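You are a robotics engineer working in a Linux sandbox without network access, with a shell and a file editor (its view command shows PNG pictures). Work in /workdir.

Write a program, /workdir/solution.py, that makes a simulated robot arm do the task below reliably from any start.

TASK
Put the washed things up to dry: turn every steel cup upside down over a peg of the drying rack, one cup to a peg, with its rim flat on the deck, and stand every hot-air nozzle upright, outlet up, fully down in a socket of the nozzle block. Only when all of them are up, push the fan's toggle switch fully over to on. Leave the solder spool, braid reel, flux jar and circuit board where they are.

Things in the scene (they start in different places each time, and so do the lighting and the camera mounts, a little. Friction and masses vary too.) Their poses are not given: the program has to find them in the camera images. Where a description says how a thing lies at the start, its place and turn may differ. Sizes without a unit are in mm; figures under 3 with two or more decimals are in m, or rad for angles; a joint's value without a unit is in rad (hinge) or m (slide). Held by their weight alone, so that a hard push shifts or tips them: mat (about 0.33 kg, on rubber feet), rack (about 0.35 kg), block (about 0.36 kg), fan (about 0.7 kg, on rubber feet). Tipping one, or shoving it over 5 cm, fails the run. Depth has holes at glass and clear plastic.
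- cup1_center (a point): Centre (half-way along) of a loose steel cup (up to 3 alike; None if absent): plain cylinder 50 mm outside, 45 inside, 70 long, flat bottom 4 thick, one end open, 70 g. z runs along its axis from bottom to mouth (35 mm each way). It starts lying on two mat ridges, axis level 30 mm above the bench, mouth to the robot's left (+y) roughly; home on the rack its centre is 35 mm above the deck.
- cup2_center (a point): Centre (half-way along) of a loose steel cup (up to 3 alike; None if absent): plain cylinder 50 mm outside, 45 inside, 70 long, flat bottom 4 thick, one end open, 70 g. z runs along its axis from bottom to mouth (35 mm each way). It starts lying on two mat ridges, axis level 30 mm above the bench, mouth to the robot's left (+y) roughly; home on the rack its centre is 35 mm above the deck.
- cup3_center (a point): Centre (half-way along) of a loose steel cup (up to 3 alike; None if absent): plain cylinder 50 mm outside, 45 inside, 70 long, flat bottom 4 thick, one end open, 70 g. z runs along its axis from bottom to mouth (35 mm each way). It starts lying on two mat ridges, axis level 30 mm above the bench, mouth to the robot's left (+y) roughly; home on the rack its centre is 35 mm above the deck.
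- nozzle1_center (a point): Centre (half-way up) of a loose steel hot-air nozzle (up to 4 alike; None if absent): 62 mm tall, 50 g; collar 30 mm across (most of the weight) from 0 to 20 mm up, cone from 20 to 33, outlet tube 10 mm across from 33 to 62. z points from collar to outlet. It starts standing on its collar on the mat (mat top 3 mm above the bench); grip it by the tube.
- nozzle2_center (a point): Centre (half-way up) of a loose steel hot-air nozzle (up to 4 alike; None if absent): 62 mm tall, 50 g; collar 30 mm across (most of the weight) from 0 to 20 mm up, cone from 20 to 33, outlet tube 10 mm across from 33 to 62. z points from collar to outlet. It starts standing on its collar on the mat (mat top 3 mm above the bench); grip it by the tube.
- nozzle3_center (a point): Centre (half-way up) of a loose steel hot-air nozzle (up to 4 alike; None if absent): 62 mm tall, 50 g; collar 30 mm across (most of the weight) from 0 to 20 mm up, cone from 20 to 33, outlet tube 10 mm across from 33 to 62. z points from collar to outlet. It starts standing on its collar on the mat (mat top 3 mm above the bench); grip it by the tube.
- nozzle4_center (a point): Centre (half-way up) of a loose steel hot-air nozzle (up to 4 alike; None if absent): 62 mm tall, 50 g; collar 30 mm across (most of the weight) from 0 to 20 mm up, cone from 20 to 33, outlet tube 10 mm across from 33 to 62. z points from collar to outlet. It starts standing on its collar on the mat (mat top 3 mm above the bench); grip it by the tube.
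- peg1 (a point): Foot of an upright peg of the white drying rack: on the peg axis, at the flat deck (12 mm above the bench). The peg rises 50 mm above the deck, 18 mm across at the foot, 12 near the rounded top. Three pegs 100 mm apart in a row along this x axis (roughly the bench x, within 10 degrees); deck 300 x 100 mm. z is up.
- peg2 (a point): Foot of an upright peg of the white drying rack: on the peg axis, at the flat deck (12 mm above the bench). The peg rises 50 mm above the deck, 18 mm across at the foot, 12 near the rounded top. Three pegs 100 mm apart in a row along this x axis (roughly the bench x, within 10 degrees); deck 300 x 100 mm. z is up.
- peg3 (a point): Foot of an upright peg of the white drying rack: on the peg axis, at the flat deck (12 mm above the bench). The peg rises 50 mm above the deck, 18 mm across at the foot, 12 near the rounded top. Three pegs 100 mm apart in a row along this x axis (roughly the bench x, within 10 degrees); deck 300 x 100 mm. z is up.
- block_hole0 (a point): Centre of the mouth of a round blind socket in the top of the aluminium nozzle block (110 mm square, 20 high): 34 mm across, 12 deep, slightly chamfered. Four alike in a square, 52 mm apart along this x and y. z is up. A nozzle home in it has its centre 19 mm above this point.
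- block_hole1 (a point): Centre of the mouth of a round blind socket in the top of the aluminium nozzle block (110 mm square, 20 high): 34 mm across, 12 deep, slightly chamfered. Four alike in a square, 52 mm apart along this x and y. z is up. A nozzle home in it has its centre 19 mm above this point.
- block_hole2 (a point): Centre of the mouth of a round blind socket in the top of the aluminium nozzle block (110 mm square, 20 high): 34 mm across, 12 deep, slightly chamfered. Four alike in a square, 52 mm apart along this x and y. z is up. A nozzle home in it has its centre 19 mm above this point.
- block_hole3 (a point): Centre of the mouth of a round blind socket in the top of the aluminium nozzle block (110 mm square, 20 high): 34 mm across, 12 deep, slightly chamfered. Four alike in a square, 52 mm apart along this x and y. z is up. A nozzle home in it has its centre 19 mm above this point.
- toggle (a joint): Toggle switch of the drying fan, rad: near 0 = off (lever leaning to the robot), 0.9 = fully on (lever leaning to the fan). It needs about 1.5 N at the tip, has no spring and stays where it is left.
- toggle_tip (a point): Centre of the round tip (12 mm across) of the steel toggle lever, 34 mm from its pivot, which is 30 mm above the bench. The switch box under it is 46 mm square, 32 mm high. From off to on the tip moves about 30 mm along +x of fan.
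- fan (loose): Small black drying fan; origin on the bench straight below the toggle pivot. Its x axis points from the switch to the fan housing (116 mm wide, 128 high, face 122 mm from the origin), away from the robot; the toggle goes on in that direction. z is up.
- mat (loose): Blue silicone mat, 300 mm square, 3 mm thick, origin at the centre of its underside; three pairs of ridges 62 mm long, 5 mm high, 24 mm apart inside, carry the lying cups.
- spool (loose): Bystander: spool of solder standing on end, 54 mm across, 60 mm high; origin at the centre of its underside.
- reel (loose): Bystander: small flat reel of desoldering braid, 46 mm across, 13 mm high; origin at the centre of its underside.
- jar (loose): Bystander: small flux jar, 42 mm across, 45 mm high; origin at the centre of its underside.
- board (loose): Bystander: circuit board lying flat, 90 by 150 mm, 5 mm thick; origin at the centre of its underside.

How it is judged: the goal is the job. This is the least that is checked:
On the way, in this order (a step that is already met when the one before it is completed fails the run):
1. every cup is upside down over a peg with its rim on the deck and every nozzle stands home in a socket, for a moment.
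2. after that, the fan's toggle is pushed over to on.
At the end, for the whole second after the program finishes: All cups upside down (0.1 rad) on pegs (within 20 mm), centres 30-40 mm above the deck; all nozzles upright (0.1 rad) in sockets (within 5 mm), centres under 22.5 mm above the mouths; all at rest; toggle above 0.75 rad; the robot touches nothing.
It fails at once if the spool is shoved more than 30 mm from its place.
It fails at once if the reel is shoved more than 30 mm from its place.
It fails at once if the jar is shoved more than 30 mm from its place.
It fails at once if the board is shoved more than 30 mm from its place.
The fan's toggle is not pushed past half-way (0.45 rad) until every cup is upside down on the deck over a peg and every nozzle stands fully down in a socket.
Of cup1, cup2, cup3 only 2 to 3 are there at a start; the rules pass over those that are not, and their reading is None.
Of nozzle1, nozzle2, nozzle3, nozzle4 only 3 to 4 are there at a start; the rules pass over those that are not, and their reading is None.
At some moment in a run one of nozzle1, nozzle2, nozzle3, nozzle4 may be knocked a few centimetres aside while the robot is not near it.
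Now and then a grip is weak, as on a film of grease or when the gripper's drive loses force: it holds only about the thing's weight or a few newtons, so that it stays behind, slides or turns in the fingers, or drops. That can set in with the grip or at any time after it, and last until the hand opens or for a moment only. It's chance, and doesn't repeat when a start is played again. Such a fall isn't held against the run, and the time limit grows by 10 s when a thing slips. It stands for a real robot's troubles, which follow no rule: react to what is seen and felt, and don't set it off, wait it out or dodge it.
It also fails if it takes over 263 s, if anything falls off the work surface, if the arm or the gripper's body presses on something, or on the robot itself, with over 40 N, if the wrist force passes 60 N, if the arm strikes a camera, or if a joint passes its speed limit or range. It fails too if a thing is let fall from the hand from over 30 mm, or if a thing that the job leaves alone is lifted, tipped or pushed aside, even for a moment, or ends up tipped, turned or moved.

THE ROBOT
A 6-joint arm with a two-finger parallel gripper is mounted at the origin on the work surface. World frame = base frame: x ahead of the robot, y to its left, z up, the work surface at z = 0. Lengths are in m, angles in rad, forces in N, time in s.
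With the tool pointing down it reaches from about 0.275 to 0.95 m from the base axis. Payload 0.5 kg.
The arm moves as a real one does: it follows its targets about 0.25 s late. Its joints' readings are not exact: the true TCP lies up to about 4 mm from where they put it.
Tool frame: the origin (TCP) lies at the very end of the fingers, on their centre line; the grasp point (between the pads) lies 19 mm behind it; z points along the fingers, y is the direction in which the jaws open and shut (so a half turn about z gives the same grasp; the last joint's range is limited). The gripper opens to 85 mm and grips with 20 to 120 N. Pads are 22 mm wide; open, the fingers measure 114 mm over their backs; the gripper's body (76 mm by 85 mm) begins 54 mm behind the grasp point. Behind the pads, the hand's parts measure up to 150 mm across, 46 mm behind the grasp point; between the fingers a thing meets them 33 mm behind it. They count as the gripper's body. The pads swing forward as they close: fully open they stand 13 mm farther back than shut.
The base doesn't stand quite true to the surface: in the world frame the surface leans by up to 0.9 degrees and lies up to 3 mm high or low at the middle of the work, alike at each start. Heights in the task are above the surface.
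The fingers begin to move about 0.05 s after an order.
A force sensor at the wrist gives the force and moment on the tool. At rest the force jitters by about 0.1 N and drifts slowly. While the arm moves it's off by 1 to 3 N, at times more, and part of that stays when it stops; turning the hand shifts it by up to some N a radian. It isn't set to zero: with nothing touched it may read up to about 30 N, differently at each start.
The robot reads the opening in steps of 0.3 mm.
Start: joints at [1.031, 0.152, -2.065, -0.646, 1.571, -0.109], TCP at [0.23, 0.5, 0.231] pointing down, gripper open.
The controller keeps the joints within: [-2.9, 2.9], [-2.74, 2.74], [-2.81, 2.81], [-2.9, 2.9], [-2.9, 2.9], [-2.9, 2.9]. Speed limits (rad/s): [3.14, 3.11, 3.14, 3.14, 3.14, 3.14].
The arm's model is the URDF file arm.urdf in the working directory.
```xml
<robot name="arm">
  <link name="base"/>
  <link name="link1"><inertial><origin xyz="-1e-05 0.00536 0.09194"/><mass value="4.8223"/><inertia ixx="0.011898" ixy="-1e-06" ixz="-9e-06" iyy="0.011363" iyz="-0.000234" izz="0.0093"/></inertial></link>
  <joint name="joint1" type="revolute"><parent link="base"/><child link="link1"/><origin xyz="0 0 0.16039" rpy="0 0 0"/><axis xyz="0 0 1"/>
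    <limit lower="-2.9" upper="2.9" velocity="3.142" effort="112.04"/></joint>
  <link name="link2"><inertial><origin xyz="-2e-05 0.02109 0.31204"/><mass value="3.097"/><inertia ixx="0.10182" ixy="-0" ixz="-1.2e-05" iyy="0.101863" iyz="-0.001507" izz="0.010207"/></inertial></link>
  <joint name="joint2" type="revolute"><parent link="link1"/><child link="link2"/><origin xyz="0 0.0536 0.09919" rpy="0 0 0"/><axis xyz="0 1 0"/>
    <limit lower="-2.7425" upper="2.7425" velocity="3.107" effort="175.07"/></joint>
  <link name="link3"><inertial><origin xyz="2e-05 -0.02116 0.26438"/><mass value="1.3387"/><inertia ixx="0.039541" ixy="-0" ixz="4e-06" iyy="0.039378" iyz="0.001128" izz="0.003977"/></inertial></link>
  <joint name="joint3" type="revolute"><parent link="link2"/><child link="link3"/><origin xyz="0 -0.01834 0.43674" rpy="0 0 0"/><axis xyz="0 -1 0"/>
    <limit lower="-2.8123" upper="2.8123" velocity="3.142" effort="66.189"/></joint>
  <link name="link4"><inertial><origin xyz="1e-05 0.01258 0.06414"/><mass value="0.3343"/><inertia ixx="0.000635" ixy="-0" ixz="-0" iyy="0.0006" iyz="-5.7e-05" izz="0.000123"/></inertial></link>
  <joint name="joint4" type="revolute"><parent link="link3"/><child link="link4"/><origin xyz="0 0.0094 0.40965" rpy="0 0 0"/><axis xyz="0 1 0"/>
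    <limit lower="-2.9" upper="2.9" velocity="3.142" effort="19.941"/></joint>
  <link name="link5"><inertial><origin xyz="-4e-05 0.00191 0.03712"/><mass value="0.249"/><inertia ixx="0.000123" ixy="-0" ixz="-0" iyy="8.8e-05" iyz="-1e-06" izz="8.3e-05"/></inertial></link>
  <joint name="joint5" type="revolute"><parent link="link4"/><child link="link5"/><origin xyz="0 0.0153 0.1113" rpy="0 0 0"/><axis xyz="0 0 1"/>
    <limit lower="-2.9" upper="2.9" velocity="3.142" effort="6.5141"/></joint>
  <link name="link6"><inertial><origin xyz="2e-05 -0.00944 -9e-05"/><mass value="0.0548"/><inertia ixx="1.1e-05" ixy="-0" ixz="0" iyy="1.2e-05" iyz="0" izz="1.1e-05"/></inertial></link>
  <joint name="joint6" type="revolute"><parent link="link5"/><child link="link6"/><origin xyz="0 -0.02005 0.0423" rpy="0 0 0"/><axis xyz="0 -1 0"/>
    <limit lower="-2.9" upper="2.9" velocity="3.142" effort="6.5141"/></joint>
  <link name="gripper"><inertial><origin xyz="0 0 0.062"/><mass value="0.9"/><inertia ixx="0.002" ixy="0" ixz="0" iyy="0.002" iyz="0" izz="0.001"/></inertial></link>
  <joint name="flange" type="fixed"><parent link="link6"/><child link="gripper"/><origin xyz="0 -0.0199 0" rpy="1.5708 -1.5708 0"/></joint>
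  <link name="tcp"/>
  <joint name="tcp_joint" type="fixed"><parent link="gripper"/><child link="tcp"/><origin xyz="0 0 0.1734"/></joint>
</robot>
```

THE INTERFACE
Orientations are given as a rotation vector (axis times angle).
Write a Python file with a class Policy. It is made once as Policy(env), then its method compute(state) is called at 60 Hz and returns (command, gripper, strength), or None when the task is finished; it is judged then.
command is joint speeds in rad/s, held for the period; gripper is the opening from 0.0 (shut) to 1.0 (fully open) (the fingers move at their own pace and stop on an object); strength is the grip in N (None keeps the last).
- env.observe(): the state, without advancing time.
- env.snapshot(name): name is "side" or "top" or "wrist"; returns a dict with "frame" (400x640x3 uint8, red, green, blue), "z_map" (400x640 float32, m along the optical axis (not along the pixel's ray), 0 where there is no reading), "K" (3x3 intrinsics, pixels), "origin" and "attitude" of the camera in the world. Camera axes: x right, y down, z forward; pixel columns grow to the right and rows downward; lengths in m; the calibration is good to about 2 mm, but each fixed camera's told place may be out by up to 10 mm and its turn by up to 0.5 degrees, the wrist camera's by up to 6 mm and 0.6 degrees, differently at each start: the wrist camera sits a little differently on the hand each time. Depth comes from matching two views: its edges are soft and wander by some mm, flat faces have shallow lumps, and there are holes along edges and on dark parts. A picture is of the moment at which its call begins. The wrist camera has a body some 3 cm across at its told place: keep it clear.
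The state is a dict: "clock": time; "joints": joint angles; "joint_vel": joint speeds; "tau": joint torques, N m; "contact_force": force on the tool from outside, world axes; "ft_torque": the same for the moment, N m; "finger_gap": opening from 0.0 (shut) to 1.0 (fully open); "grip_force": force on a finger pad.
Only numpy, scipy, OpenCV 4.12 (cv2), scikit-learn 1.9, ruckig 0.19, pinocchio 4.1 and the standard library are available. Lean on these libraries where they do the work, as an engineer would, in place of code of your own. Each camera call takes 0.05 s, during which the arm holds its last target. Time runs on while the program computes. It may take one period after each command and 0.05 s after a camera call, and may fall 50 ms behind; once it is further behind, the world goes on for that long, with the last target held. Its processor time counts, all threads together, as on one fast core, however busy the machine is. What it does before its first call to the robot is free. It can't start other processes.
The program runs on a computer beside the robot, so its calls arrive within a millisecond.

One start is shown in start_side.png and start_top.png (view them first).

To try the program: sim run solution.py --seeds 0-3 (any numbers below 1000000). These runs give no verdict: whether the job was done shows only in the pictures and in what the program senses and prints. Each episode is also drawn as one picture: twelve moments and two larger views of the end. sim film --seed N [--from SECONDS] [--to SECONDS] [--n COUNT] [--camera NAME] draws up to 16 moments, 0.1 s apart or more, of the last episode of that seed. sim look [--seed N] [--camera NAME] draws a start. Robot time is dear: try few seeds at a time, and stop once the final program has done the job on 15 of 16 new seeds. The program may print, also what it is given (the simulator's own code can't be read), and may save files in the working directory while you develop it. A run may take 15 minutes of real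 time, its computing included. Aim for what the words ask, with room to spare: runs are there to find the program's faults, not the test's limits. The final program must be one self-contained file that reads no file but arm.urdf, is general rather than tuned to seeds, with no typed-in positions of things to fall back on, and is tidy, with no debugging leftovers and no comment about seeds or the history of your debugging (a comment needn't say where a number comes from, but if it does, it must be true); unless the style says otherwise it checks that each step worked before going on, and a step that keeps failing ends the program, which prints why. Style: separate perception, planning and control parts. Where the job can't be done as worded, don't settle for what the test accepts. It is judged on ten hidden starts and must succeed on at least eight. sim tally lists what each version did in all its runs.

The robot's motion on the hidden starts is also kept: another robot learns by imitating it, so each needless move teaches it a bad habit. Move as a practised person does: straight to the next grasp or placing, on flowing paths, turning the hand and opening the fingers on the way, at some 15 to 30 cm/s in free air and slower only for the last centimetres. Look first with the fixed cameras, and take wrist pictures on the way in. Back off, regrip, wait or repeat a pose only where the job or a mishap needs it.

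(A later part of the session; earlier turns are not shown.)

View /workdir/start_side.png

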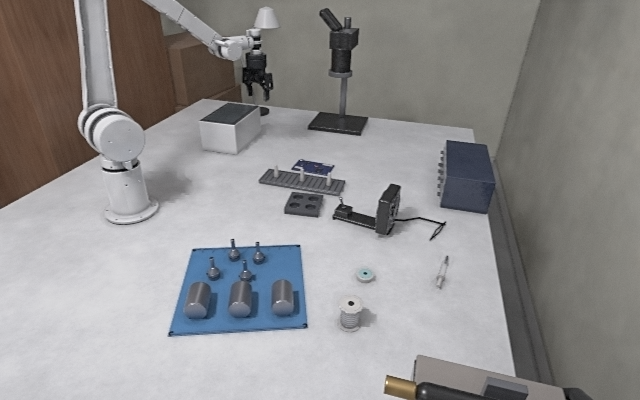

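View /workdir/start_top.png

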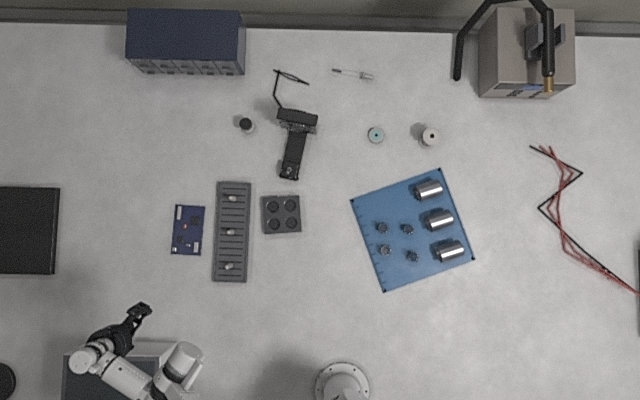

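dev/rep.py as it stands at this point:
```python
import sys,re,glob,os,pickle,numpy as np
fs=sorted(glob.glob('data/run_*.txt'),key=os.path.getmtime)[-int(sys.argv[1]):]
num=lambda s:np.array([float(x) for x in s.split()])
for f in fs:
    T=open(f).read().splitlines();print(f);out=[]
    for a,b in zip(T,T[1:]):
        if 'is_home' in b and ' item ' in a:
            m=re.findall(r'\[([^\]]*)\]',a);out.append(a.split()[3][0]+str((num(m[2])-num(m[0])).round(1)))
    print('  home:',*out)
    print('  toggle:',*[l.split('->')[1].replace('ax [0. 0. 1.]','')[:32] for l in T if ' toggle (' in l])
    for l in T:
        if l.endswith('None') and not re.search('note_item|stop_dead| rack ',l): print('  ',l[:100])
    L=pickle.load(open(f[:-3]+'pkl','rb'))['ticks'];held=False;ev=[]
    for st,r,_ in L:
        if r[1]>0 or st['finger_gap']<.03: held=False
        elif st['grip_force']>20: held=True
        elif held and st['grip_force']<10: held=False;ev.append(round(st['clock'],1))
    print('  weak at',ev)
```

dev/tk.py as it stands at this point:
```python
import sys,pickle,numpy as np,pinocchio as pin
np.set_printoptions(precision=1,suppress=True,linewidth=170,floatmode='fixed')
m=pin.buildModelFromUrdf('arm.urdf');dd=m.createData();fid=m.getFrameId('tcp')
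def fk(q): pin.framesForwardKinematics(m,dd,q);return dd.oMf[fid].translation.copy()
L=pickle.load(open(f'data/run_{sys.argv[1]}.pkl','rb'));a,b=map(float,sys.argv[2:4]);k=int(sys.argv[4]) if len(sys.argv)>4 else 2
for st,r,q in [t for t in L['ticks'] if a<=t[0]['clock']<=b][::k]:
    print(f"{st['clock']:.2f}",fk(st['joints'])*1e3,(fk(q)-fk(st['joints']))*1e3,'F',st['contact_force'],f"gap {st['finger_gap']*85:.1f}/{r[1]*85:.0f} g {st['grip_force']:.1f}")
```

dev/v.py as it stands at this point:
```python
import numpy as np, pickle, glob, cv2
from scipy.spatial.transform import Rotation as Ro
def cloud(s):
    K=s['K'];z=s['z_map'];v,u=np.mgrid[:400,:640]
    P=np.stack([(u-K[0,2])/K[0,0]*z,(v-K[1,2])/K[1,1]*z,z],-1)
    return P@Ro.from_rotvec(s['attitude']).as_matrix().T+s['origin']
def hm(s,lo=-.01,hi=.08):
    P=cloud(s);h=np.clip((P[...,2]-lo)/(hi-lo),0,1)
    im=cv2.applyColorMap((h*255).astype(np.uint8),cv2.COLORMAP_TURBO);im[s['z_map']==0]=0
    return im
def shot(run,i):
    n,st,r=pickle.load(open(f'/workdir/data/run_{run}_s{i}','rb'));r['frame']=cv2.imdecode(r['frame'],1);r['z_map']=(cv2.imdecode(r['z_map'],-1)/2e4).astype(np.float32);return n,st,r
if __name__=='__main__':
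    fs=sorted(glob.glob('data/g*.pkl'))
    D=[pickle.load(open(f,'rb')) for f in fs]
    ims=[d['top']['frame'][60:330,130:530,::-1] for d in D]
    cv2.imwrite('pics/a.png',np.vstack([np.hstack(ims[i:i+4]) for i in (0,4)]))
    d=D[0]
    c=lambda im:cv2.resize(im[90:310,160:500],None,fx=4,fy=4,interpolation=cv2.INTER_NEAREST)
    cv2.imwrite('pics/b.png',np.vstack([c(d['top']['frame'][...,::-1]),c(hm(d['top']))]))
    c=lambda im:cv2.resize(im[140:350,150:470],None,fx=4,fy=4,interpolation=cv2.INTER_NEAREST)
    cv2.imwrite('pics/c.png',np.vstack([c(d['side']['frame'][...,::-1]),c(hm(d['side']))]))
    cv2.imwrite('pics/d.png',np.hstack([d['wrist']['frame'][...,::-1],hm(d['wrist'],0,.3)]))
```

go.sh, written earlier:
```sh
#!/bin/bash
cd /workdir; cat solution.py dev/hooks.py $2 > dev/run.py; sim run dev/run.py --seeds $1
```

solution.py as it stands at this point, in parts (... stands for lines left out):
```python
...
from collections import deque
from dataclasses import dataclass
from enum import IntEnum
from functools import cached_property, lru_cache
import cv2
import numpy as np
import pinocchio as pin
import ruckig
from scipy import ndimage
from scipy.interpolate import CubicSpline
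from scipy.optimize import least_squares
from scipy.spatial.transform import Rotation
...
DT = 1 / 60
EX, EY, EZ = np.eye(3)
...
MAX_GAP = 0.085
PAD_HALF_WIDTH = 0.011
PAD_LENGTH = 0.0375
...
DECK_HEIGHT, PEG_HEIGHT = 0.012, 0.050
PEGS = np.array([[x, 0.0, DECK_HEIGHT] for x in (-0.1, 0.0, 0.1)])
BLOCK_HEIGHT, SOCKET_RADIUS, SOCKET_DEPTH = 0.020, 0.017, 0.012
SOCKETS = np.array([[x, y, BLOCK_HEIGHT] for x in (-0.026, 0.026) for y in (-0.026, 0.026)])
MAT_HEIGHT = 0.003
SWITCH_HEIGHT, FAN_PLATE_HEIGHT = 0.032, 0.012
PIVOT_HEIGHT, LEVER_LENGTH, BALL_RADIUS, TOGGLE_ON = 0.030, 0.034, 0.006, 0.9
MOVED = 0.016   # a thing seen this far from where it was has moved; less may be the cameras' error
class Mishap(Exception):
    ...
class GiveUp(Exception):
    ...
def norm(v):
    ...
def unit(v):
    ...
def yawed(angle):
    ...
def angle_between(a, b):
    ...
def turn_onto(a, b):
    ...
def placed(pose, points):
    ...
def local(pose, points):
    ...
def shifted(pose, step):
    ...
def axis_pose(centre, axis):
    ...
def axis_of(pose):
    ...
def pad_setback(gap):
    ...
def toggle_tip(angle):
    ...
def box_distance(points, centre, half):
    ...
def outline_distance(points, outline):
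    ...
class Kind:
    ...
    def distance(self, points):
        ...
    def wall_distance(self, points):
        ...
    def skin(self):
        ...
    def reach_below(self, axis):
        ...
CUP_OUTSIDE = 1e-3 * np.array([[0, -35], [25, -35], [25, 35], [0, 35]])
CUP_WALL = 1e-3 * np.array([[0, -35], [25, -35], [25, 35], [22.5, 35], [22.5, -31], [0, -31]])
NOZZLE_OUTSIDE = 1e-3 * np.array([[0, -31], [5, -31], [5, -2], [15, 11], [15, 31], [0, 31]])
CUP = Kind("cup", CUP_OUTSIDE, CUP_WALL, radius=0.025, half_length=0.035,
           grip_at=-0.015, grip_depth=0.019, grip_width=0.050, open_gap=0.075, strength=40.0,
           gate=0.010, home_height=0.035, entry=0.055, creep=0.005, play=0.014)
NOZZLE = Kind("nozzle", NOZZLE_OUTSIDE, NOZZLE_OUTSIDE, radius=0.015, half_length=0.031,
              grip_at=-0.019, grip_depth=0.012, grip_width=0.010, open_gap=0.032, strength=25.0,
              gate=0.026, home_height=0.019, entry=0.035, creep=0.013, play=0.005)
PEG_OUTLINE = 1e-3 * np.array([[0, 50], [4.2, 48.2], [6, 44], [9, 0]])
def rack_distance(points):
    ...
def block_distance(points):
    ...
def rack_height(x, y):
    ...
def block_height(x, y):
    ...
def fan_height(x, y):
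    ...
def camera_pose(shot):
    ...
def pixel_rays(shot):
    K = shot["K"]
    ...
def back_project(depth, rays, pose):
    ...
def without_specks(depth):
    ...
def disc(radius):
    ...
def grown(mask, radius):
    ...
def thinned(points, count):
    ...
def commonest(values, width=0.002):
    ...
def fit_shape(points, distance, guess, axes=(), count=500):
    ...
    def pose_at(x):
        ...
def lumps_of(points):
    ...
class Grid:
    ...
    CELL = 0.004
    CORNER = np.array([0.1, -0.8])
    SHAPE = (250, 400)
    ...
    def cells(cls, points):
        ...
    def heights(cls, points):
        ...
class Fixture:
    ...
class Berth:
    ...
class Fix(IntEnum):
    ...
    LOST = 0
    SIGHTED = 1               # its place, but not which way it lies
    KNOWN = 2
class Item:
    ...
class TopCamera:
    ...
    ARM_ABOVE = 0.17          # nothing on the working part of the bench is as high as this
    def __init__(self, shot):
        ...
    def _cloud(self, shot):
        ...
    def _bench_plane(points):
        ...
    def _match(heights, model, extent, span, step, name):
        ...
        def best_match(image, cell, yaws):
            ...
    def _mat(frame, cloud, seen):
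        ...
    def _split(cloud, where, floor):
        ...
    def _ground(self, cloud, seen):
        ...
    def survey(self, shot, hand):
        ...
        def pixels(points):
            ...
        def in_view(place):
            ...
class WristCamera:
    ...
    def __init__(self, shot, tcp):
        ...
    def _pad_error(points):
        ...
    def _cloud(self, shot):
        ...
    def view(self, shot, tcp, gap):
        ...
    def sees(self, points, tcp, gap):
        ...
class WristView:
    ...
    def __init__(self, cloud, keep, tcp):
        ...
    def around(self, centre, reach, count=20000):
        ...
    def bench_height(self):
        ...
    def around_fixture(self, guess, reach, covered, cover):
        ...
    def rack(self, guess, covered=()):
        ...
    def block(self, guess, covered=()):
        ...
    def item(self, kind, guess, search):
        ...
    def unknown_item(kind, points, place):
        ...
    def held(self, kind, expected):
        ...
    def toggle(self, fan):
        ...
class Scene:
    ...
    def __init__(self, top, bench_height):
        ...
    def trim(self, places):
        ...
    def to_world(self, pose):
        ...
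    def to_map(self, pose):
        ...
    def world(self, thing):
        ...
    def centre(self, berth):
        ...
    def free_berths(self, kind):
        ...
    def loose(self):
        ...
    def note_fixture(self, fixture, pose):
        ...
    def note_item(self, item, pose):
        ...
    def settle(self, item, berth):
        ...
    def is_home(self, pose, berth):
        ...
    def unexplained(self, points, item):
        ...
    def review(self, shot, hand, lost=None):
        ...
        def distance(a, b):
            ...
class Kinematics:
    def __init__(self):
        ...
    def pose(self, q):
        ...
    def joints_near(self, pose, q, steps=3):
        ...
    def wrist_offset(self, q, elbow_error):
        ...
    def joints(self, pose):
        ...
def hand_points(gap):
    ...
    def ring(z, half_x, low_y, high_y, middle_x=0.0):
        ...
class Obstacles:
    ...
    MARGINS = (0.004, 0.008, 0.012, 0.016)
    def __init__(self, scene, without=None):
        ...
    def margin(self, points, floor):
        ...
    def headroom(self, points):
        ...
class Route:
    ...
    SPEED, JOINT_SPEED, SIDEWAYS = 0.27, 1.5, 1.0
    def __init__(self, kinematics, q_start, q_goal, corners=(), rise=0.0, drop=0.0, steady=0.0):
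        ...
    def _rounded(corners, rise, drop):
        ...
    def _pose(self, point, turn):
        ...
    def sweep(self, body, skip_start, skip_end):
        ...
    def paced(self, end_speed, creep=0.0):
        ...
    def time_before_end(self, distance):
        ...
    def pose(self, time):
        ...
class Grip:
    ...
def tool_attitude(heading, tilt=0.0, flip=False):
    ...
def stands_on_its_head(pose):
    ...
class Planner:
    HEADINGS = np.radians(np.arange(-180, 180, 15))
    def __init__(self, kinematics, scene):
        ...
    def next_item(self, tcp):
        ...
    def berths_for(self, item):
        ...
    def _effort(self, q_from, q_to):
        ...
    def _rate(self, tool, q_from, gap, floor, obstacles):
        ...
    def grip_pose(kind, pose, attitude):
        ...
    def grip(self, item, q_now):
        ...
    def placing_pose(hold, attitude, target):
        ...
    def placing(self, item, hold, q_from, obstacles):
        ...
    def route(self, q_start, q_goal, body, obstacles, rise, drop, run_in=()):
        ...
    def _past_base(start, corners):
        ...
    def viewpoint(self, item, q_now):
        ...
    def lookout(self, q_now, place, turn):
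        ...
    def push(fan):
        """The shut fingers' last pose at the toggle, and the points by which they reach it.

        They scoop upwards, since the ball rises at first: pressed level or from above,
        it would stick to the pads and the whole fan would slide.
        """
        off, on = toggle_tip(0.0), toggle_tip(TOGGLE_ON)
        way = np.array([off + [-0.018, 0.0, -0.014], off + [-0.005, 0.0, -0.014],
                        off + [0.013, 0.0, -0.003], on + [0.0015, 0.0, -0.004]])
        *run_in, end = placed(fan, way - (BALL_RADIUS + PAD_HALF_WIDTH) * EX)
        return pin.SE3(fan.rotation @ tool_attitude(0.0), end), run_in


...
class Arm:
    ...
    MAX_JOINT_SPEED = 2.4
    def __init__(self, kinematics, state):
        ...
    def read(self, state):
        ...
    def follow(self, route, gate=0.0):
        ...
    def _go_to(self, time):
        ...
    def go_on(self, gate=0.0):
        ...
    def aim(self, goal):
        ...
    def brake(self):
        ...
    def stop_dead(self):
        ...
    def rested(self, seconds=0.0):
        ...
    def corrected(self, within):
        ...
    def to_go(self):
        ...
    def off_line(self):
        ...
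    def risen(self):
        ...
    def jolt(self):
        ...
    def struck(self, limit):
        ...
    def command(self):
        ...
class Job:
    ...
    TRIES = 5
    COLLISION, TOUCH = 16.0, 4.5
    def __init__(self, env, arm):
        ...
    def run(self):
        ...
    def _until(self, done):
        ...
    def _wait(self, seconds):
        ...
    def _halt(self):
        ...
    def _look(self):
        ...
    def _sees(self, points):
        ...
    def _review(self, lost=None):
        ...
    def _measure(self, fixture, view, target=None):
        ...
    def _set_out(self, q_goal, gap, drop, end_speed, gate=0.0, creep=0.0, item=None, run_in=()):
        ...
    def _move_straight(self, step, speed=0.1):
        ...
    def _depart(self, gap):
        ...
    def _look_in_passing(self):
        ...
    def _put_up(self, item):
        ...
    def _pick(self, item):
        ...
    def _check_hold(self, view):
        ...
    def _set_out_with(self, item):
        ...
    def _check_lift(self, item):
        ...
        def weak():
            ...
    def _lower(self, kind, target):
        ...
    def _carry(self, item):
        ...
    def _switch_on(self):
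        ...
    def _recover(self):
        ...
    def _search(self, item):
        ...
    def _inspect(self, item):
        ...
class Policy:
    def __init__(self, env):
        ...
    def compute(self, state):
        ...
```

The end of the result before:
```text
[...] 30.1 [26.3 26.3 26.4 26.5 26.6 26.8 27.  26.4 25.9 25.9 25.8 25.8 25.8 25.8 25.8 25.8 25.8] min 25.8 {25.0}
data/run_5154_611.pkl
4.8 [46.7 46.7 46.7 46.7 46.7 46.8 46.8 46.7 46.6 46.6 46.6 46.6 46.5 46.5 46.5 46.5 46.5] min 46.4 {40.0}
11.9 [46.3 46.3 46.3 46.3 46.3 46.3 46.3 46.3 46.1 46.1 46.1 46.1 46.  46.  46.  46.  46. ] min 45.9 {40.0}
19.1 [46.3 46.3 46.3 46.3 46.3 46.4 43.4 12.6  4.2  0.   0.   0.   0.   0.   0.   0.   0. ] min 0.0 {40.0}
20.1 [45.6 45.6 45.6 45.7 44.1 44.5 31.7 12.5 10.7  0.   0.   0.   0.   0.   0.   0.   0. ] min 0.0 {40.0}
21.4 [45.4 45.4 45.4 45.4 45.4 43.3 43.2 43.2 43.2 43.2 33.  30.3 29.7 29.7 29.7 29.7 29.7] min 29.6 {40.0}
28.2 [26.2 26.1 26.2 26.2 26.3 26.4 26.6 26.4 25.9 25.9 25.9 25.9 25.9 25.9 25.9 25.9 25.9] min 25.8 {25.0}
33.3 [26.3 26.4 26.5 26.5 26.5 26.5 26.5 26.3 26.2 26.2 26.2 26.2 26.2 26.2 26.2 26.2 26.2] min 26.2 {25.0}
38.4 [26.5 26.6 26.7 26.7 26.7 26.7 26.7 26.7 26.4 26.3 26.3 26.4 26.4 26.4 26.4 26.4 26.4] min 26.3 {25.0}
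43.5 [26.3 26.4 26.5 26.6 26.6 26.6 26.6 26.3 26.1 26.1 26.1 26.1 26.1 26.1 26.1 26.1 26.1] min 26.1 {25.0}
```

```bash
cd /workdir; python - <<'E'
exec(open('dev/ed.py').read())
sub(S,'on + [0.0015, 0.0, -0.004]','on + [0.0025, 0.0, -0.004]')
sub(S,'TRIES = 5','TRIES = 7')
E
cat > dev/drop.py <<'E'

_P2 = Policy
class Policy(_P2):
    plan = None; until = -1
    def compute(s, st):
        r = super().compute(st)
        if r is None: return r
        job = s.steps.gi_frame.f_locals['self']
        if s.plan is None:
            rng = np.random.default_rng(int(LOG['shots'][0][2]['origin'][0] * 1e7) + SALT)
            s.plan = {'cup': [rng.uniform(.1, .85), rng.integers(2)], 'nozzle': [rng.uniform(.15, .7), rng.integers(3)]}
        it = job.carrying
        if it is not None and it.kind.name in s.plan and s.arm.route is not None and hasattr(s.arm.route, 'duration'):
            f, k = s.plan[it.kind.name]
            if sum(i.home is not None and i.kind is it.kind for i in job.scene.items) >= k and s.arm.motion.current_position[0] > f * s.arm.route.duration and s.arm.risen() > .01 and s.arm.start_time > s.until + .01 and s.arm.opening == 0 and s.arm.route.along[-1] > .1 and s.arm.to_go() > .01:
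                del s.plan[it.kind.name]; s.until = st['clock'] + .15; s.g = it.kind.grip_width + .003
                print(f"TEST DROP {it.kind.name} {st['clock']:.1f} at {s.arm.tcp.translation}")
        if st['clock'] < s.until: return r[0], s.g / MAX_GAP, r[2]
        return r
SALT = 0
E
dev/go.sh 20-23 dev/drop.py; python dev/rep.py 4
```

```text
seed 20: ran (23.22 s, 0.33 s of it while the program computed)
  peaks (forces smoothed over 0.04 s; joint_speed as a share of its limit): {'wrist_N': 16.03, 'joint_speed': 0.57}
  printed:
    TEST DROP cup 6.8 at [0.4403 0.0056 0.1202]
    7.1 s: the cup slipped from the hand
    13.6 s: the grip on the cup does not hold
    13.8 s: the cup is not where it was
    19.4 s: the grip on the cup does not hold
    19.5 s: the cup is not where it was
    21.7 s: no clear grip on the cup
    21.7 s: no clear grip on the cup
    Stopping: 7 tries failed, the last with: no clear grip on the cup
    /workdir/data/run_5108_899.pkl at 21.7
seed 21: ran (17.23 s, 0.25 s of it while the program computed)
  peaks (forces smoothed over 0.04 s; joint_speed as a share of its limit): {'wrist_N': 60.23, 'joint_speed': 0.36}
  printed:
    TEST DROP cup 16.0 at [0.5558 0.2858 0.1119]
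    16.2 s: the cup stopped short of its place
    16.6 s: the hand ran into something
    Traceback (most recent call last):
      File "/workdir/dev/run.py", line 1333, in run
        yield from self._put_up(item)
      File "/workdir/dev/run.py", line 1459, in _put_up
        yield from self._carry(item)
      File "/workdir/dev/run.py", line 1577, in _carry
        yield from self._move_straight(0.014 * EZ)
      File "/workdir/dev/run.py", line 1420, in _move_straight
        yield from self._until(lambda: arm.rested(0.15))
      File "/workdir/dev/run.py", line 1352, in _until
        raise Mishap("the hand ran into something")
    program.Mishap: the hand ran into something
    
    During handling of the above exception, another exception occurred:
    
    Traceback (most recent call last):
      File "/workdir/dev/run.py", line 1731, in compute
        r = super().compute(st)
      File "/workdir/dev/run.py", line 1683, in compute
        next(self.steps)
        ~~~~^^^^^^^^^^^^
      File "/workdir/dev/run.py", line 1342, in run
        yield from self._recover()
      File "/workdir/dev/run.py", line 1628, in _recover
        yield from self._move_straight(-(fall - 0.003) * EZ, 0.04)
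      File "/workdir/dev/run.py", line 1420, in _move_straight
        yield from self._until(lambda: arm.rested(0.15))
      File "/workdir/dev/run.py", line 1352, in _until
        raise Mishap("the hand ran into something")
    program.Mishap: the hand ran into something
    
    /workdir/data/run_5099_898.pkl at 17.1
seed 22: ran (16.77 s, 0.32 s of it while the program computed)
  peaks (forces smoothed over 0.04 s; joint_speed as a share of its limit): {'wrist_N': 5.17, 'joint_speed': 0.37}
  printed:
    TEST DROP cup 13.0 at [ 0.6662 -0.1399  0.0876]
    13.2 s: the cup slipped from the hand
    15.2 s: no clear grip on the cup
    15.2 s: no clear grip on the cup
    15.3 s: no clear grip on the cup
    15.3 s: no clear grip on the cup
    15.3 s: no clear grip on the cup
    15.3 s: no clear grip on the cup
    Stopping: 7 tries failed, the last with: no clear grip on the cup
    /workdir/data/run_4799_594.pkl at 15.3
seed 23: ran (9.8 s, 0.17 s of it while the program computed)
  peaks (forces smoothed over 0.04 s; joint_speed as a share of its limit): {'wrist_N': 7.33, 'joint_speed': 0.35}
  printed:
    8.3 s: no clear grip on the cup
    8.3 s: no clear grip on the cup
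    8.3 s: no clear grip on the cup
    8.3 s: no clear grip on the cup
    8.4 s: no clear grip on the cup
    8.4 s: no clear grip on the cup
    8.4 s: no clear grip on the cup
    Stopping: 7 tries failed, the last with: no clear grip on the cup
    /workdir/data/run_5005_740.pkl at 8.4
seed 20 drawn, picture: /workdir/pics/film_25_20.png
seed 21 drawn, picture: /workdir/pics/film_25_21.png
seed 22 drawn, picture: /workdir/pics/film_25_22.png
seed 23 drawn, picture: /workdir/pics/film_25_23.png
4 run
data/run_5005_740.txt
  home:
  toggle:
  weak at []
data/run_4799_594.txt
  home: c[-1.  -0.7 -0.3]
  toggle:
  weak at [13.0]
data/run_5099_898.txt
  home: c[-0.5  1.3 -0.5]
  toggle:
  weak at [16.1]
data/run_5108_899.txt
  home:
  toggle:
    12.64 item (32ms) cup [334.5  44.7  27.4] ax [-0.744  0.668  0.021] -> None
    13.69 item (24ms) cup [334.5  44.7  27.4] ax [-0.744  0.668  0.021] -> None
    13.79 item (25ms) cup [334.5  44.7  27.4] ax [-0.744  0.668  0.021] -> None
    18.38 item (24ms) cup [336.4  44.4  27. ] ax [-0.752  0.659  0.019] -> None
    19.43 item (24ms) cup [336.4  44.4  27. ] ax [-0.752  0.659  0.019] -> None
    19.52 item (20ms) cup [336.4  44.4  27. ] ax [-0.752  0.659  0.019] -> None
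  weak at [6.8]
```

```bash
cd /workdir; tail -n +8 data/run_5108_899.txt; tail -22 data/run_4799_594.txt; tail -14 data/run_5099_898.txt; python dev/tk.py 5099_898 15.8 17.1 3; python - <<'E'
import sys;sys.path.insert(0,'dev')
from v import *
ims=[]
for r in ('5108_899','5099_898','4799_594','5005_740'):
    n=pickle.load(open(f'data/run_{r}.pkl','rb'))['shots']
    ims.append(np.hstack([cv2.resize(shot(r,0)[2]['frame'][90:310,200:520,::-1],None,fx=2,fy=2),cv2.resize(shot(r,n-2)[2]['frame'][90:310,200:520,::-1],None,fx=2,fy=2),cv2.resize(shot(r,n-1)[2]['frame'][130:350,150:470,::-1],None,fx=2,fy=2)]))
cv2.imwrite('pics/b.png',np.vstack(ims))
E
```

View /workdir/pics/b.png

```text
  3.99 shot 3 wrist
  3.99 item (21ms) cup [ 450.8 -333.    30.5] ax [-0.189  0.982  0.   ] -> [ 452.2 -332.7   29.4] ax [-0.197  0.98   0.   ]
  3.99 note_item (0ms) [ 452.2 -332.7   29.4] ax [-0.197  0.98   0.   ] -> None
  4.88 route (8ms) 0.02 0.055 -> len 0.723 top 0.134
  5.29 shot 4 wrist
  5.29 held (26ms) [10.9  0.3 -6.6] ax [ 0.708 -0.003  0.706] -> [10.1 -0.3 -7.1] ax [ 0.708 -0.003  0.706]
  6.76 !! TEST DROP cup 6.8 at [0.4403 0.0056 0.1202]
  7.06 !! 7.1 s: the cup slipped from the hand
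  7.81 shot 5 top
  7.81 review (36ms) -> True
  7.81 route (0ms) 0.0 0.0 -> len 0.279 top 0.158
  9.53 shot 6 wrist
  9.68 note_item (0ms) [335.3  41.6  26.6] ax [-0.752  0.658  0.021] -> None
  9.68 is_home (0ms) [335.3  41.6  26.6] ax [-0.752  0.658  0.021] -> False
  9.68 is_home (0ms) [335.3  41.6  26.6] ax [-0.752  0.658  0.021] -> False
  9.68 is_home (0ms) [335.3  41.6  26.6] ax [-0.752  0.658  0.021] -> False
  9.68 grip (22ms) -> q [-0.26  0.46 -2.32 -0.47  1.89  0.33] hold [-10.7   0.   -8.5] ax [-0.714 -0.     0.7  ]
  9.68 route (0ms) 0.0 0.035 -> len 0.160 top 0.122
  9.72 shot 7 wrist
  9.72 item (20ms) cup [335.3  41.6  26.6] ax [-0.752  0.658  0.021] -> [334.9  42.1  26.7] ax [-0.754  0.657  0.021]
 11.03 shot 8 wrist
 11.03 item (29ms) cup [334.9  42.1  26.7] ax [-0.754  0.657  0.021] -> [334.5  44.7  27.4] ax [-0.744  0.668  0.021]
 11.03 note_item (0ms) [334.5  44.7  27.4] ax [-0.744  0.668  0.021] -> None
 11.88 route (4ms) 0.02 0.055 -> len 0.362 top 0.123
 12.28 shot 9 wrist
 12.28 held (24ms) [-10.    0.2  -7.7] ax [-0.713  0.001  0.701] -> [ -9.1   0.4 -12.8] ax [-0.713  0.001  0.701]
 12.28 stop_dead (0ms) -> None
 12.64 shot 10 wrist
 12.64 item (32ms) cup [334.5  44.7  27.4] ax [-0.744  0.668  0.021] -> None
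 13.62 !! 13.6 s: the grip on the cup does not hold
 13.64 grip (25ms) -> q [-0.26  0.46 -2.33 -0.48  1.9   0.34] hold [-10.7  -0.   -8.5] ax [-0.714 -0.     0.7  ]
 13.64 route (0ms) 0.016577739770680677 0.035 -> len 0.001 top 0.015
 13.69 shot 11 wrist
 13.69 item (24ms) cup [334.5  44.7  27.4] ax [-0.744  0.668  0.021] -> None
 13.79 shot 12 wrist
 13.79 item (25ms) cup [334.5  44.7  27.4] ax [-0.744  0.668  0.021] -> None
 13.79 !! 13.8 s: the cup is not where it was
 14.26 shot 13 top
 14.26 review (78ms) -> False
 14.26 route (4ms) 0.049121719802686065 0.0 -> len 0.222 top 0.149
 15.78 shot 14 wrist
 15.93 note_item (0ms) [338.7  42.1  25.5] ax [-0.758  0.652  0.019] -> None
 15.93 is_home (0ms) [338.7  42.1  25.5] ax [-0.758  0.652  0.019] -> False
 15.93 is_home (0ms) [338.7  42.1  25.5] ax [-0.758  0.652  0.019] -> False
 15.93 is_home (0ms) [338.7  42.1  25.5] ax [-0.758  0.652  0.019] -> False
 15.93 grip (38ms) -> q [-0.26  0.47 -2.31 -0.47  1.89  0.33] hold [-10.7   0.   -8.5] ax [-0.714  0.     0.7  ]
 15.93 route (4ms) 0.0 0.035 -> len 0.191 top 0.130
 16.43 shot 15 wrist
 16.43 item (18ms) cup [338.7  42.2  25.5] ax [-0.758  0.652  0.019] -> [338.3  42.5  25.7] ax [-0.753  0.658  0.019]
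 16.84 shot 16 wrist
 16.84 item (20ms) cup [338.3  42.5  25.7] ax [-0.753  0.658  0.019] -> [336.5  44.4  27. ] ax [-0.752  0.659  0.019]
 16.84 note_item (0ms) [336.5  44.4  27. ] ax [-0.752  0.659  0.019] -> None
 17.62 route (2ms) 0.02 0.055 -> len 0.362 top 0.123
 18.02 shot 17 wrist
 18.02 held (32ms) [-10.4   0.6  -7.5] ax [-0.715  0.     0.699] -> [ -9.8   0.4 -12.9] ax [-0.715  0.     0.699]
 18.02 stop_dead (0ms) -> None
 18.38 shot 18 wrist
 18.38 item (24ms) cup [336.4  44.4  27. ] ax [-0.752  0.659  0.019] -> None
 19.36 !! 19.4 s: the grip on the cup does not hold
 19.38 grip (25ms) -> q [-0.26  0.46 -2.32 -0.47  1.9   0.34] hold [-10.7   0.   -8.5] ax [-0.714 -0.     0.7  ]
 19.38 route (0ms) 0.01916521176095566 0.035 -> len 0.001 top 0.014
 19.43 shot 19 wrist
 19.43 item (24ms) cup [336.4  44.4  27. ] ax [-0.752  0.659  0.019] -> None
 19.52 shot 20 wrist
 19.52 item (20ms) cup [336.4  44.4  27. ] ax [-0.752  0.659  0.019] -> None
 19.52 !! 19.5 s: the cup is not where it was
 19.99 shot 21 top
 19.99 review (56ms) -> False
 19.99 route (4ms) 0.057243927500563625 0.0 -> len 0.228 top 0.150
 21.51 shot 22 wrist
 21.66 note_item (0ms) [337.1  44.8  25.6] ax [ 0.766 -0.642 -0.026] -> None
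 21.66 is_home (0ms) [337.1  44.8  25.6] ax [ 0.766 -0.642 -0.026] -> False
 21.66 is_home (0ms) [337.1  44.8  25.6] ax [ 0.766 -0.642 -0.026] -> False
 21.66 is_home (0ms) [337.1  44.8  25.6] ax [ 0.766 -0.642 -0.026] -> False
 21.66 !! 21.7 s: no clear grip on the cup
 21.68 !! 21.7 s: no clear grip on the cup
 21.68 !! Stopping: 7 tries failed, the last with: no clear grip on the cup
 11.32 shot 10 wrist
 11.32 item (16ms) cup [ 690.  -186.9   27.4] ax [-0.431  0.903  0.   ] -> [ 689.6 -187.    27.4] ax [-0.435  0.901  0.   ]
 11.32 note_item (0ms) [ 689.6 -187.    27.4] ax [-0.435  0.901  0.   ] -> None
 12.12 route (8ms) 0.02 0.055 -> len 0.678 top 0.133
 12.56 shot 11 wrist
 12.56 held (32ms) [-10.3   0.1  -6.9] ax [-0.709 -0.001  0.705] -> [-9.8 -0.8 -5.9] ax [-0.709 -0.001  0.705]
 12.96 !! TEST DROP cup 13.0 at [ 0.6662 -0.1399  0.0876]
 13.24 !! 13.2 s: the cup slipped from the hand
 13.97 shot 12 top
 13.97 review (47ms) -> False
 13.97 route (0ms) 0.0 0.0 -> len 0.102 top 0.146
 15.07 shot 13 wrist
 15.22 note_item (0ms) [ 685.  -139.3   39.4] ax [-0.088  0.119  0.989] -> None
 15.22 is_home (0ms) [ 685.  -139.3   39.4] ax [-0.088  0.119  0.989] -> False
 15.22 is_home (0ms) [ 685.  -139.3   39.4] ax [-0.088  0.119  0.989] -> False
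 15.22 !! 15.2 s: no clear grip on the cup
 15.24 !! 15.2 s: no clear grip on the cup
 15.26 !! 15.3 s: no clear grip on the cup
 15.28 !! 15.3 s: no clear grip on the cup
 15.29 !! 15.3 s: no clear grip on the cup
 15.31 !! 15.3 s: no clear grip on the cup
 15.31 !! Stopping: 7 tries failed, the last with: no clear grip on the cup
 12.08 item (20ms) cup [ 525.6 -325.6   29.6] ax [-0.106  0.994  0.   ] -> [ 526.7 -321.2   28.8] ax [-0.115  0.993  0.   ]
 12.08 note_item (0ms) [ 526.7 -321.2   28.8] ax [-0.115  0.993  0.   ] -> None
 12.95 route (12ms) 0.02 0.055 -> len 0.740 top 0.136
 13.37 shot 9 wrist
 13.37 held (24ms) [13.5  0.3 -9.7] ax [ 0.865 -0.002  0.501] -> [13.3 -0.  -9.9] ax [ 0.865 -0.002  0.501]
 15.67 shot 10 wrist
 15.67 held (20ms) [13.3 -0.  -9.9] ax [ 0.865 -0.002  0.501] -> [13.7 -0.1 -9.6] ax [ 0.865 -0.002  0.501]
 15.67 rack (4ms) -> None
 15.98 !! TEST DROP cup 16.0 at [0.5558 0.2858 0.1119]
 16.23 stop_dead (0ms) -> None
 16.23 !! 16.2 s: the cup stopped short of its place
 16.65 stop_dead (0ms) -> None
 16.65 !! 16.6 s: the hand ran into something
 17.05 stop_dead (0ms) -> None
15.80 [555.6 265.7 131.9] [  0.2  26.2 -33.4] F [-2.4  3.2  0.4] gap 48.8/0 g 45.5
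15.85 [556.2 274.0 128.3] [ -1.7  17.0 -37.1] F [-2.3  2.8  0.4] gap 48.8/0 g 45.5
15.90 [556.7 280.4 123.4] [ -3.4   9.8 -38.3] F [-2.6  3.1 -0.7] gap 48.8/0 g 45.5
15.95 [556.4 284.3 116.9] [ -3.5   5.5 -37.0] F [-2.7  2.5 -0.8] gap 48.8/0 g 45.5
16.00 [555.6 286.4 109.2] [ -2.4   3.7 -33.9] F [-3.2  2.1 -1.2] gap 48.8/0 g 45.5
16.05 [554.8 287.5 101.4] [ -0.9   3.0 -29.9] F [-3.5  1.4 -0.9] gap 50.5/0 g 0.0
16.10 [554.1 288.0  94.1] [ -0.0   2.7 -26.0] F [-3.0  1.8 -0.6] gap 53.1/0 g 0.0
16.15 [554.0 288.5  87.9] [ -0.3   1.9 -22.7] F [1.7 0.8 1.6] gap 53.1/0 g 0.6
16.20 [553.8 289.0  82.5] [ -0.0   1.5 -19.8] F [-2.7  2.7 -1.1] gap 51.8/0 g 0.0
16.25 [555.7 289.6  80.3] [ -2.6   0.4 -18.2] F [-12.5   1.2  45.2] gap 45.9/0 g 80.5
16.30 [558.2 291.3  80.3] [ -5.6  -1.7 -17.6] F [-9.7 -2.7 34.3] gap 45.6/0 g 80.1
16.35 [560.3 292.5  80.0] [ -7.9  -3.0 -15.3] F [-13.6  -2.3  47.7] gap 45.6/0 g 81.3
16.40 [561.4 292.9  79.9] [ -9.0  -3.4 -12.1] F [-15.7  -3.6  54.9] gap 45.6/0 g 82.4
16.45 [561.9 293.2  79.9] [-9.5 -3.8 -8.8] F [-15.8  -4.1  56.1] gap 45.6/0 g 82.6
16.50 [562.1 293.3  79.9] [-9.7 -3.8 -6.1] F [-15.2  -4.3  54.3] gap 45.6/0 g 82.4
16.55 [562.1 293.3  79.9] [-9.6 -3.8 -4.4] F [-15.2  -4.3  54.3] gap 45.6/0 g 82.3
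16.60 [562.0 293.3  79.9] [-9.6 -3.8 -3.9] F [-13.3  -3.4  52.5] gap 45.6/0 g 82.2
16.65 [561.9 293.2  80.0] [-10.0  -4.1  -4.0] F [-9.2 -1.5 42.7] gap 45.6/0 g 81.2
16.70 [561.7 293.1  80.1] [-10.5  -4.5  -4.3] F [-4.8 -0.1 32.2] gap 45.6/0 g 80.0
16.75 [561.6 293.1  80.2] [-10.6  -4.6  -5.3] F [-1.7  1.6 26.0] gap 45.6/0 g 80.1
16.80 [561.5 293.0  80.2] [-10.6  -4.6  -7.3] F [ 1.4  3.4 22.2] gap 45.6/0 g 80.1
16.85 [561.3 292.8  80.3] [-10.4  -4.5 -10.0] F [ 1.8  4.1 22.3] gap 45.6/0 g 80.1
16.90 [561.0 292.6  80.3] [-10.1  -4.2 -13.1] F [ 1.6  3.9 23.1] gap 45.6/0 g 80.3
16.95 [560.9 292.5  80.3] [-10.0  -4.2 -15.9] F [ 1.7  4.1 23.3] gap 45.6/0 g 80.4
17.00 [560.9 292.5  80.3] [-10.0  -4.2 -18.2] F [ 1.8  4.1 23.3] gap 45.6/0 g 80.4
```

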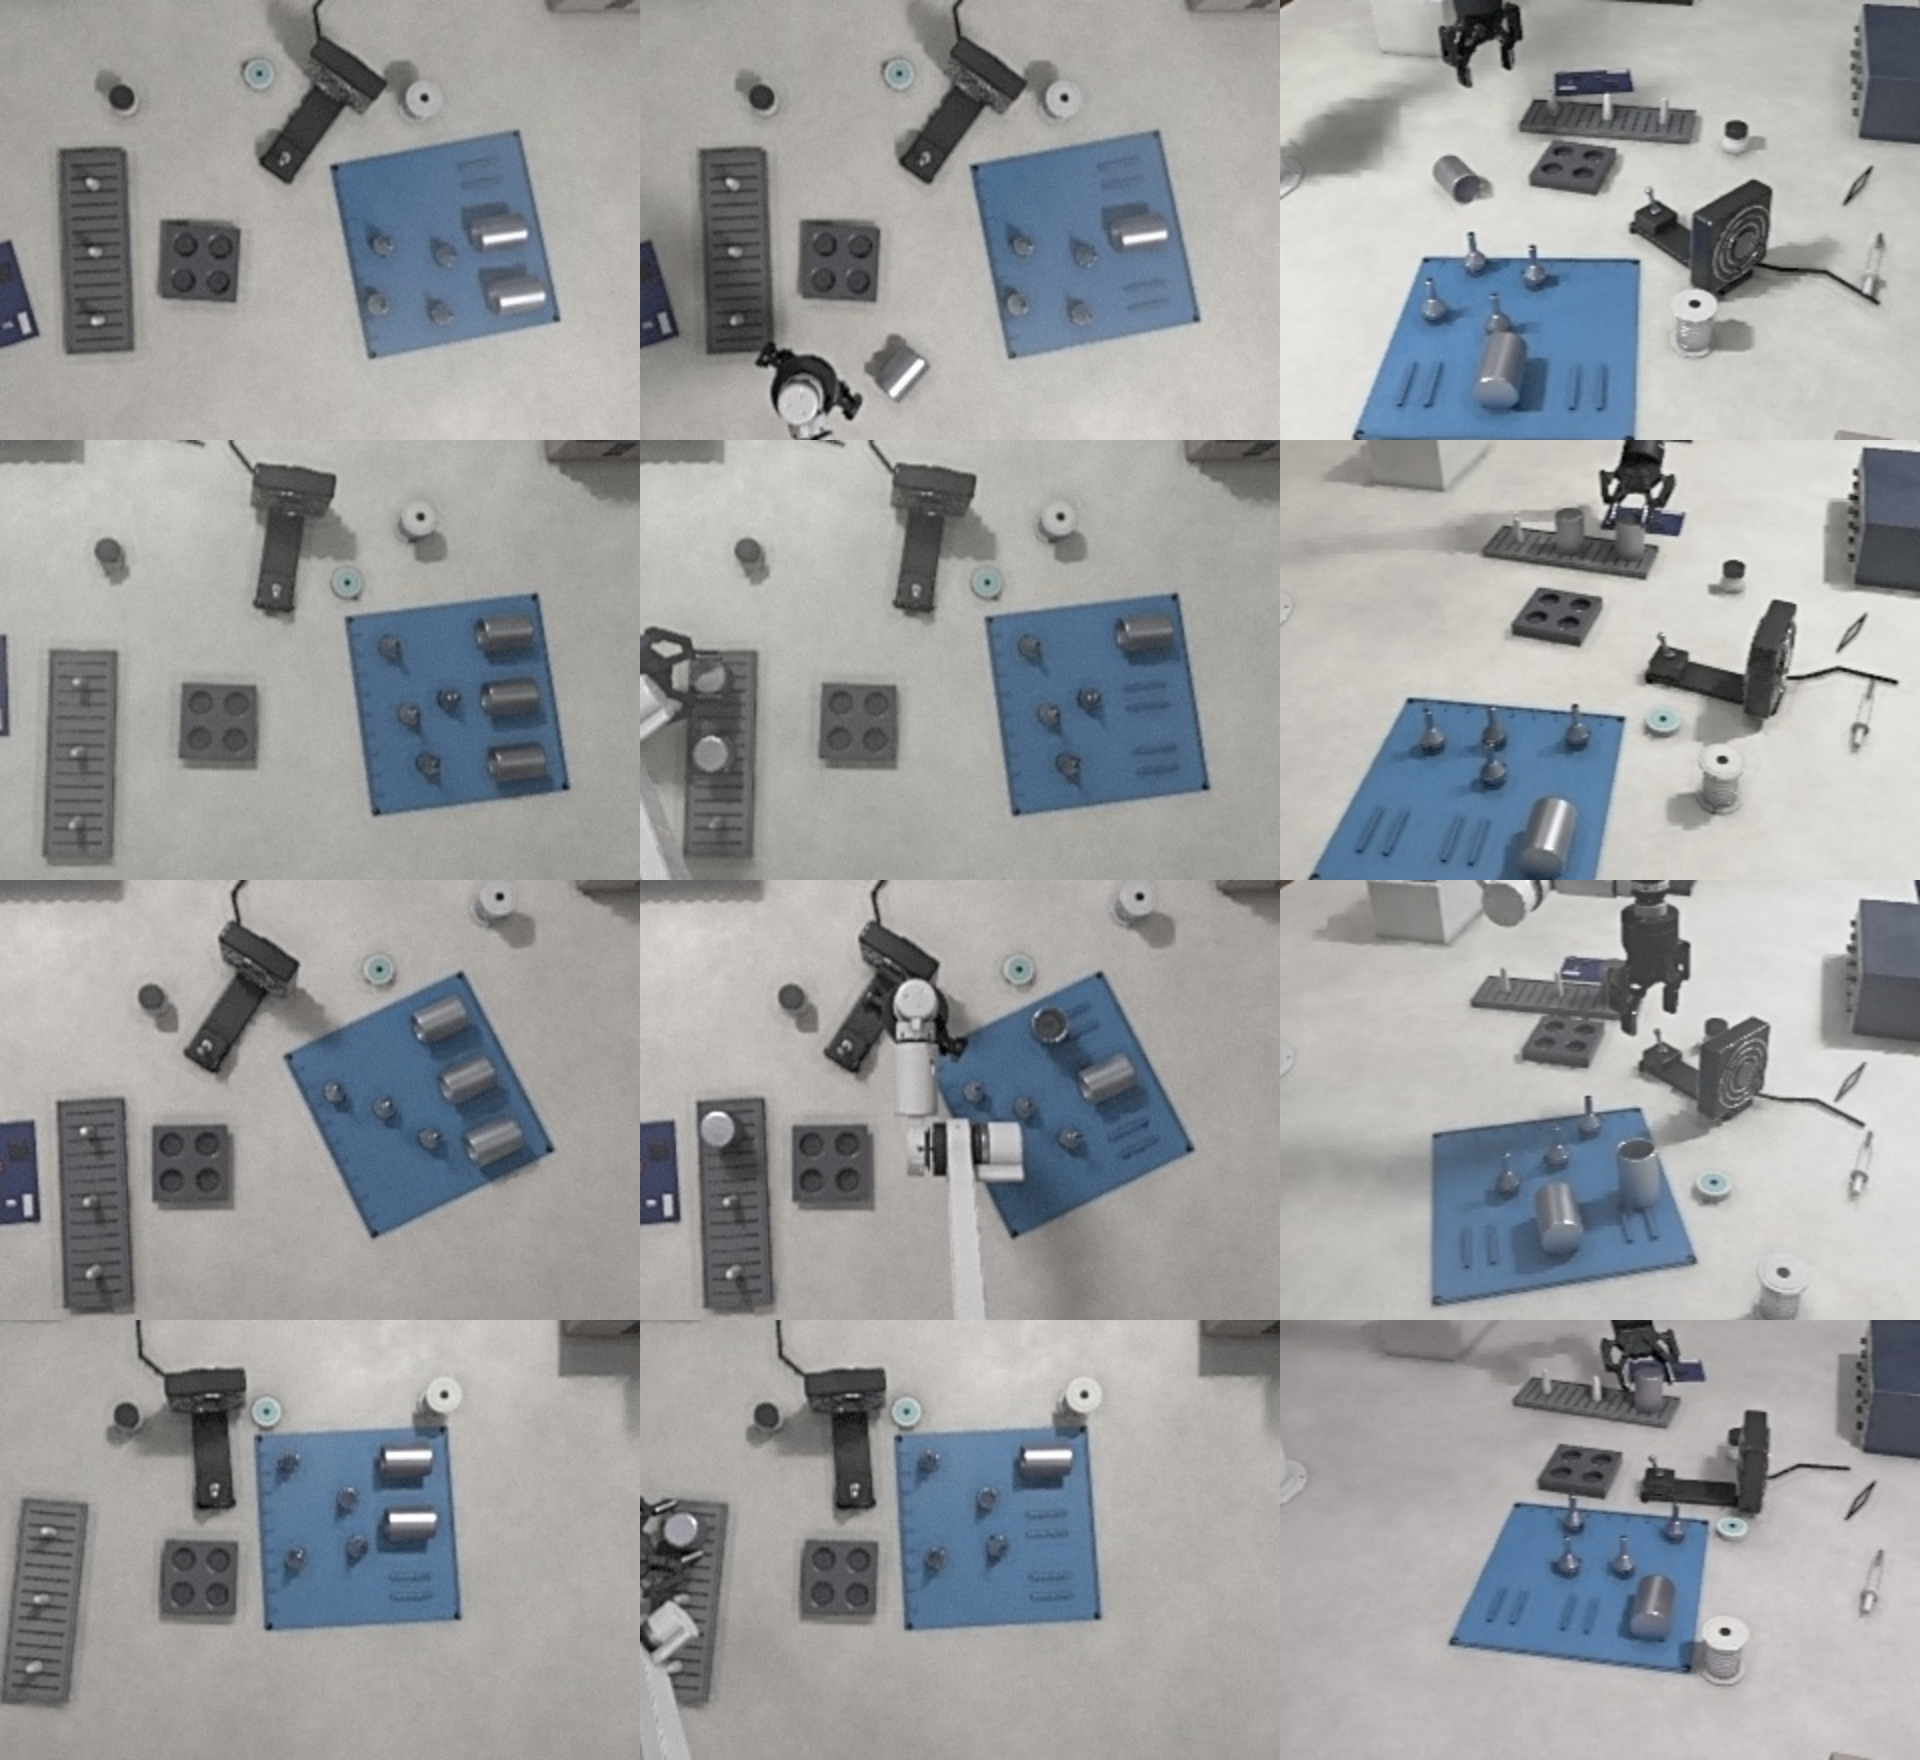

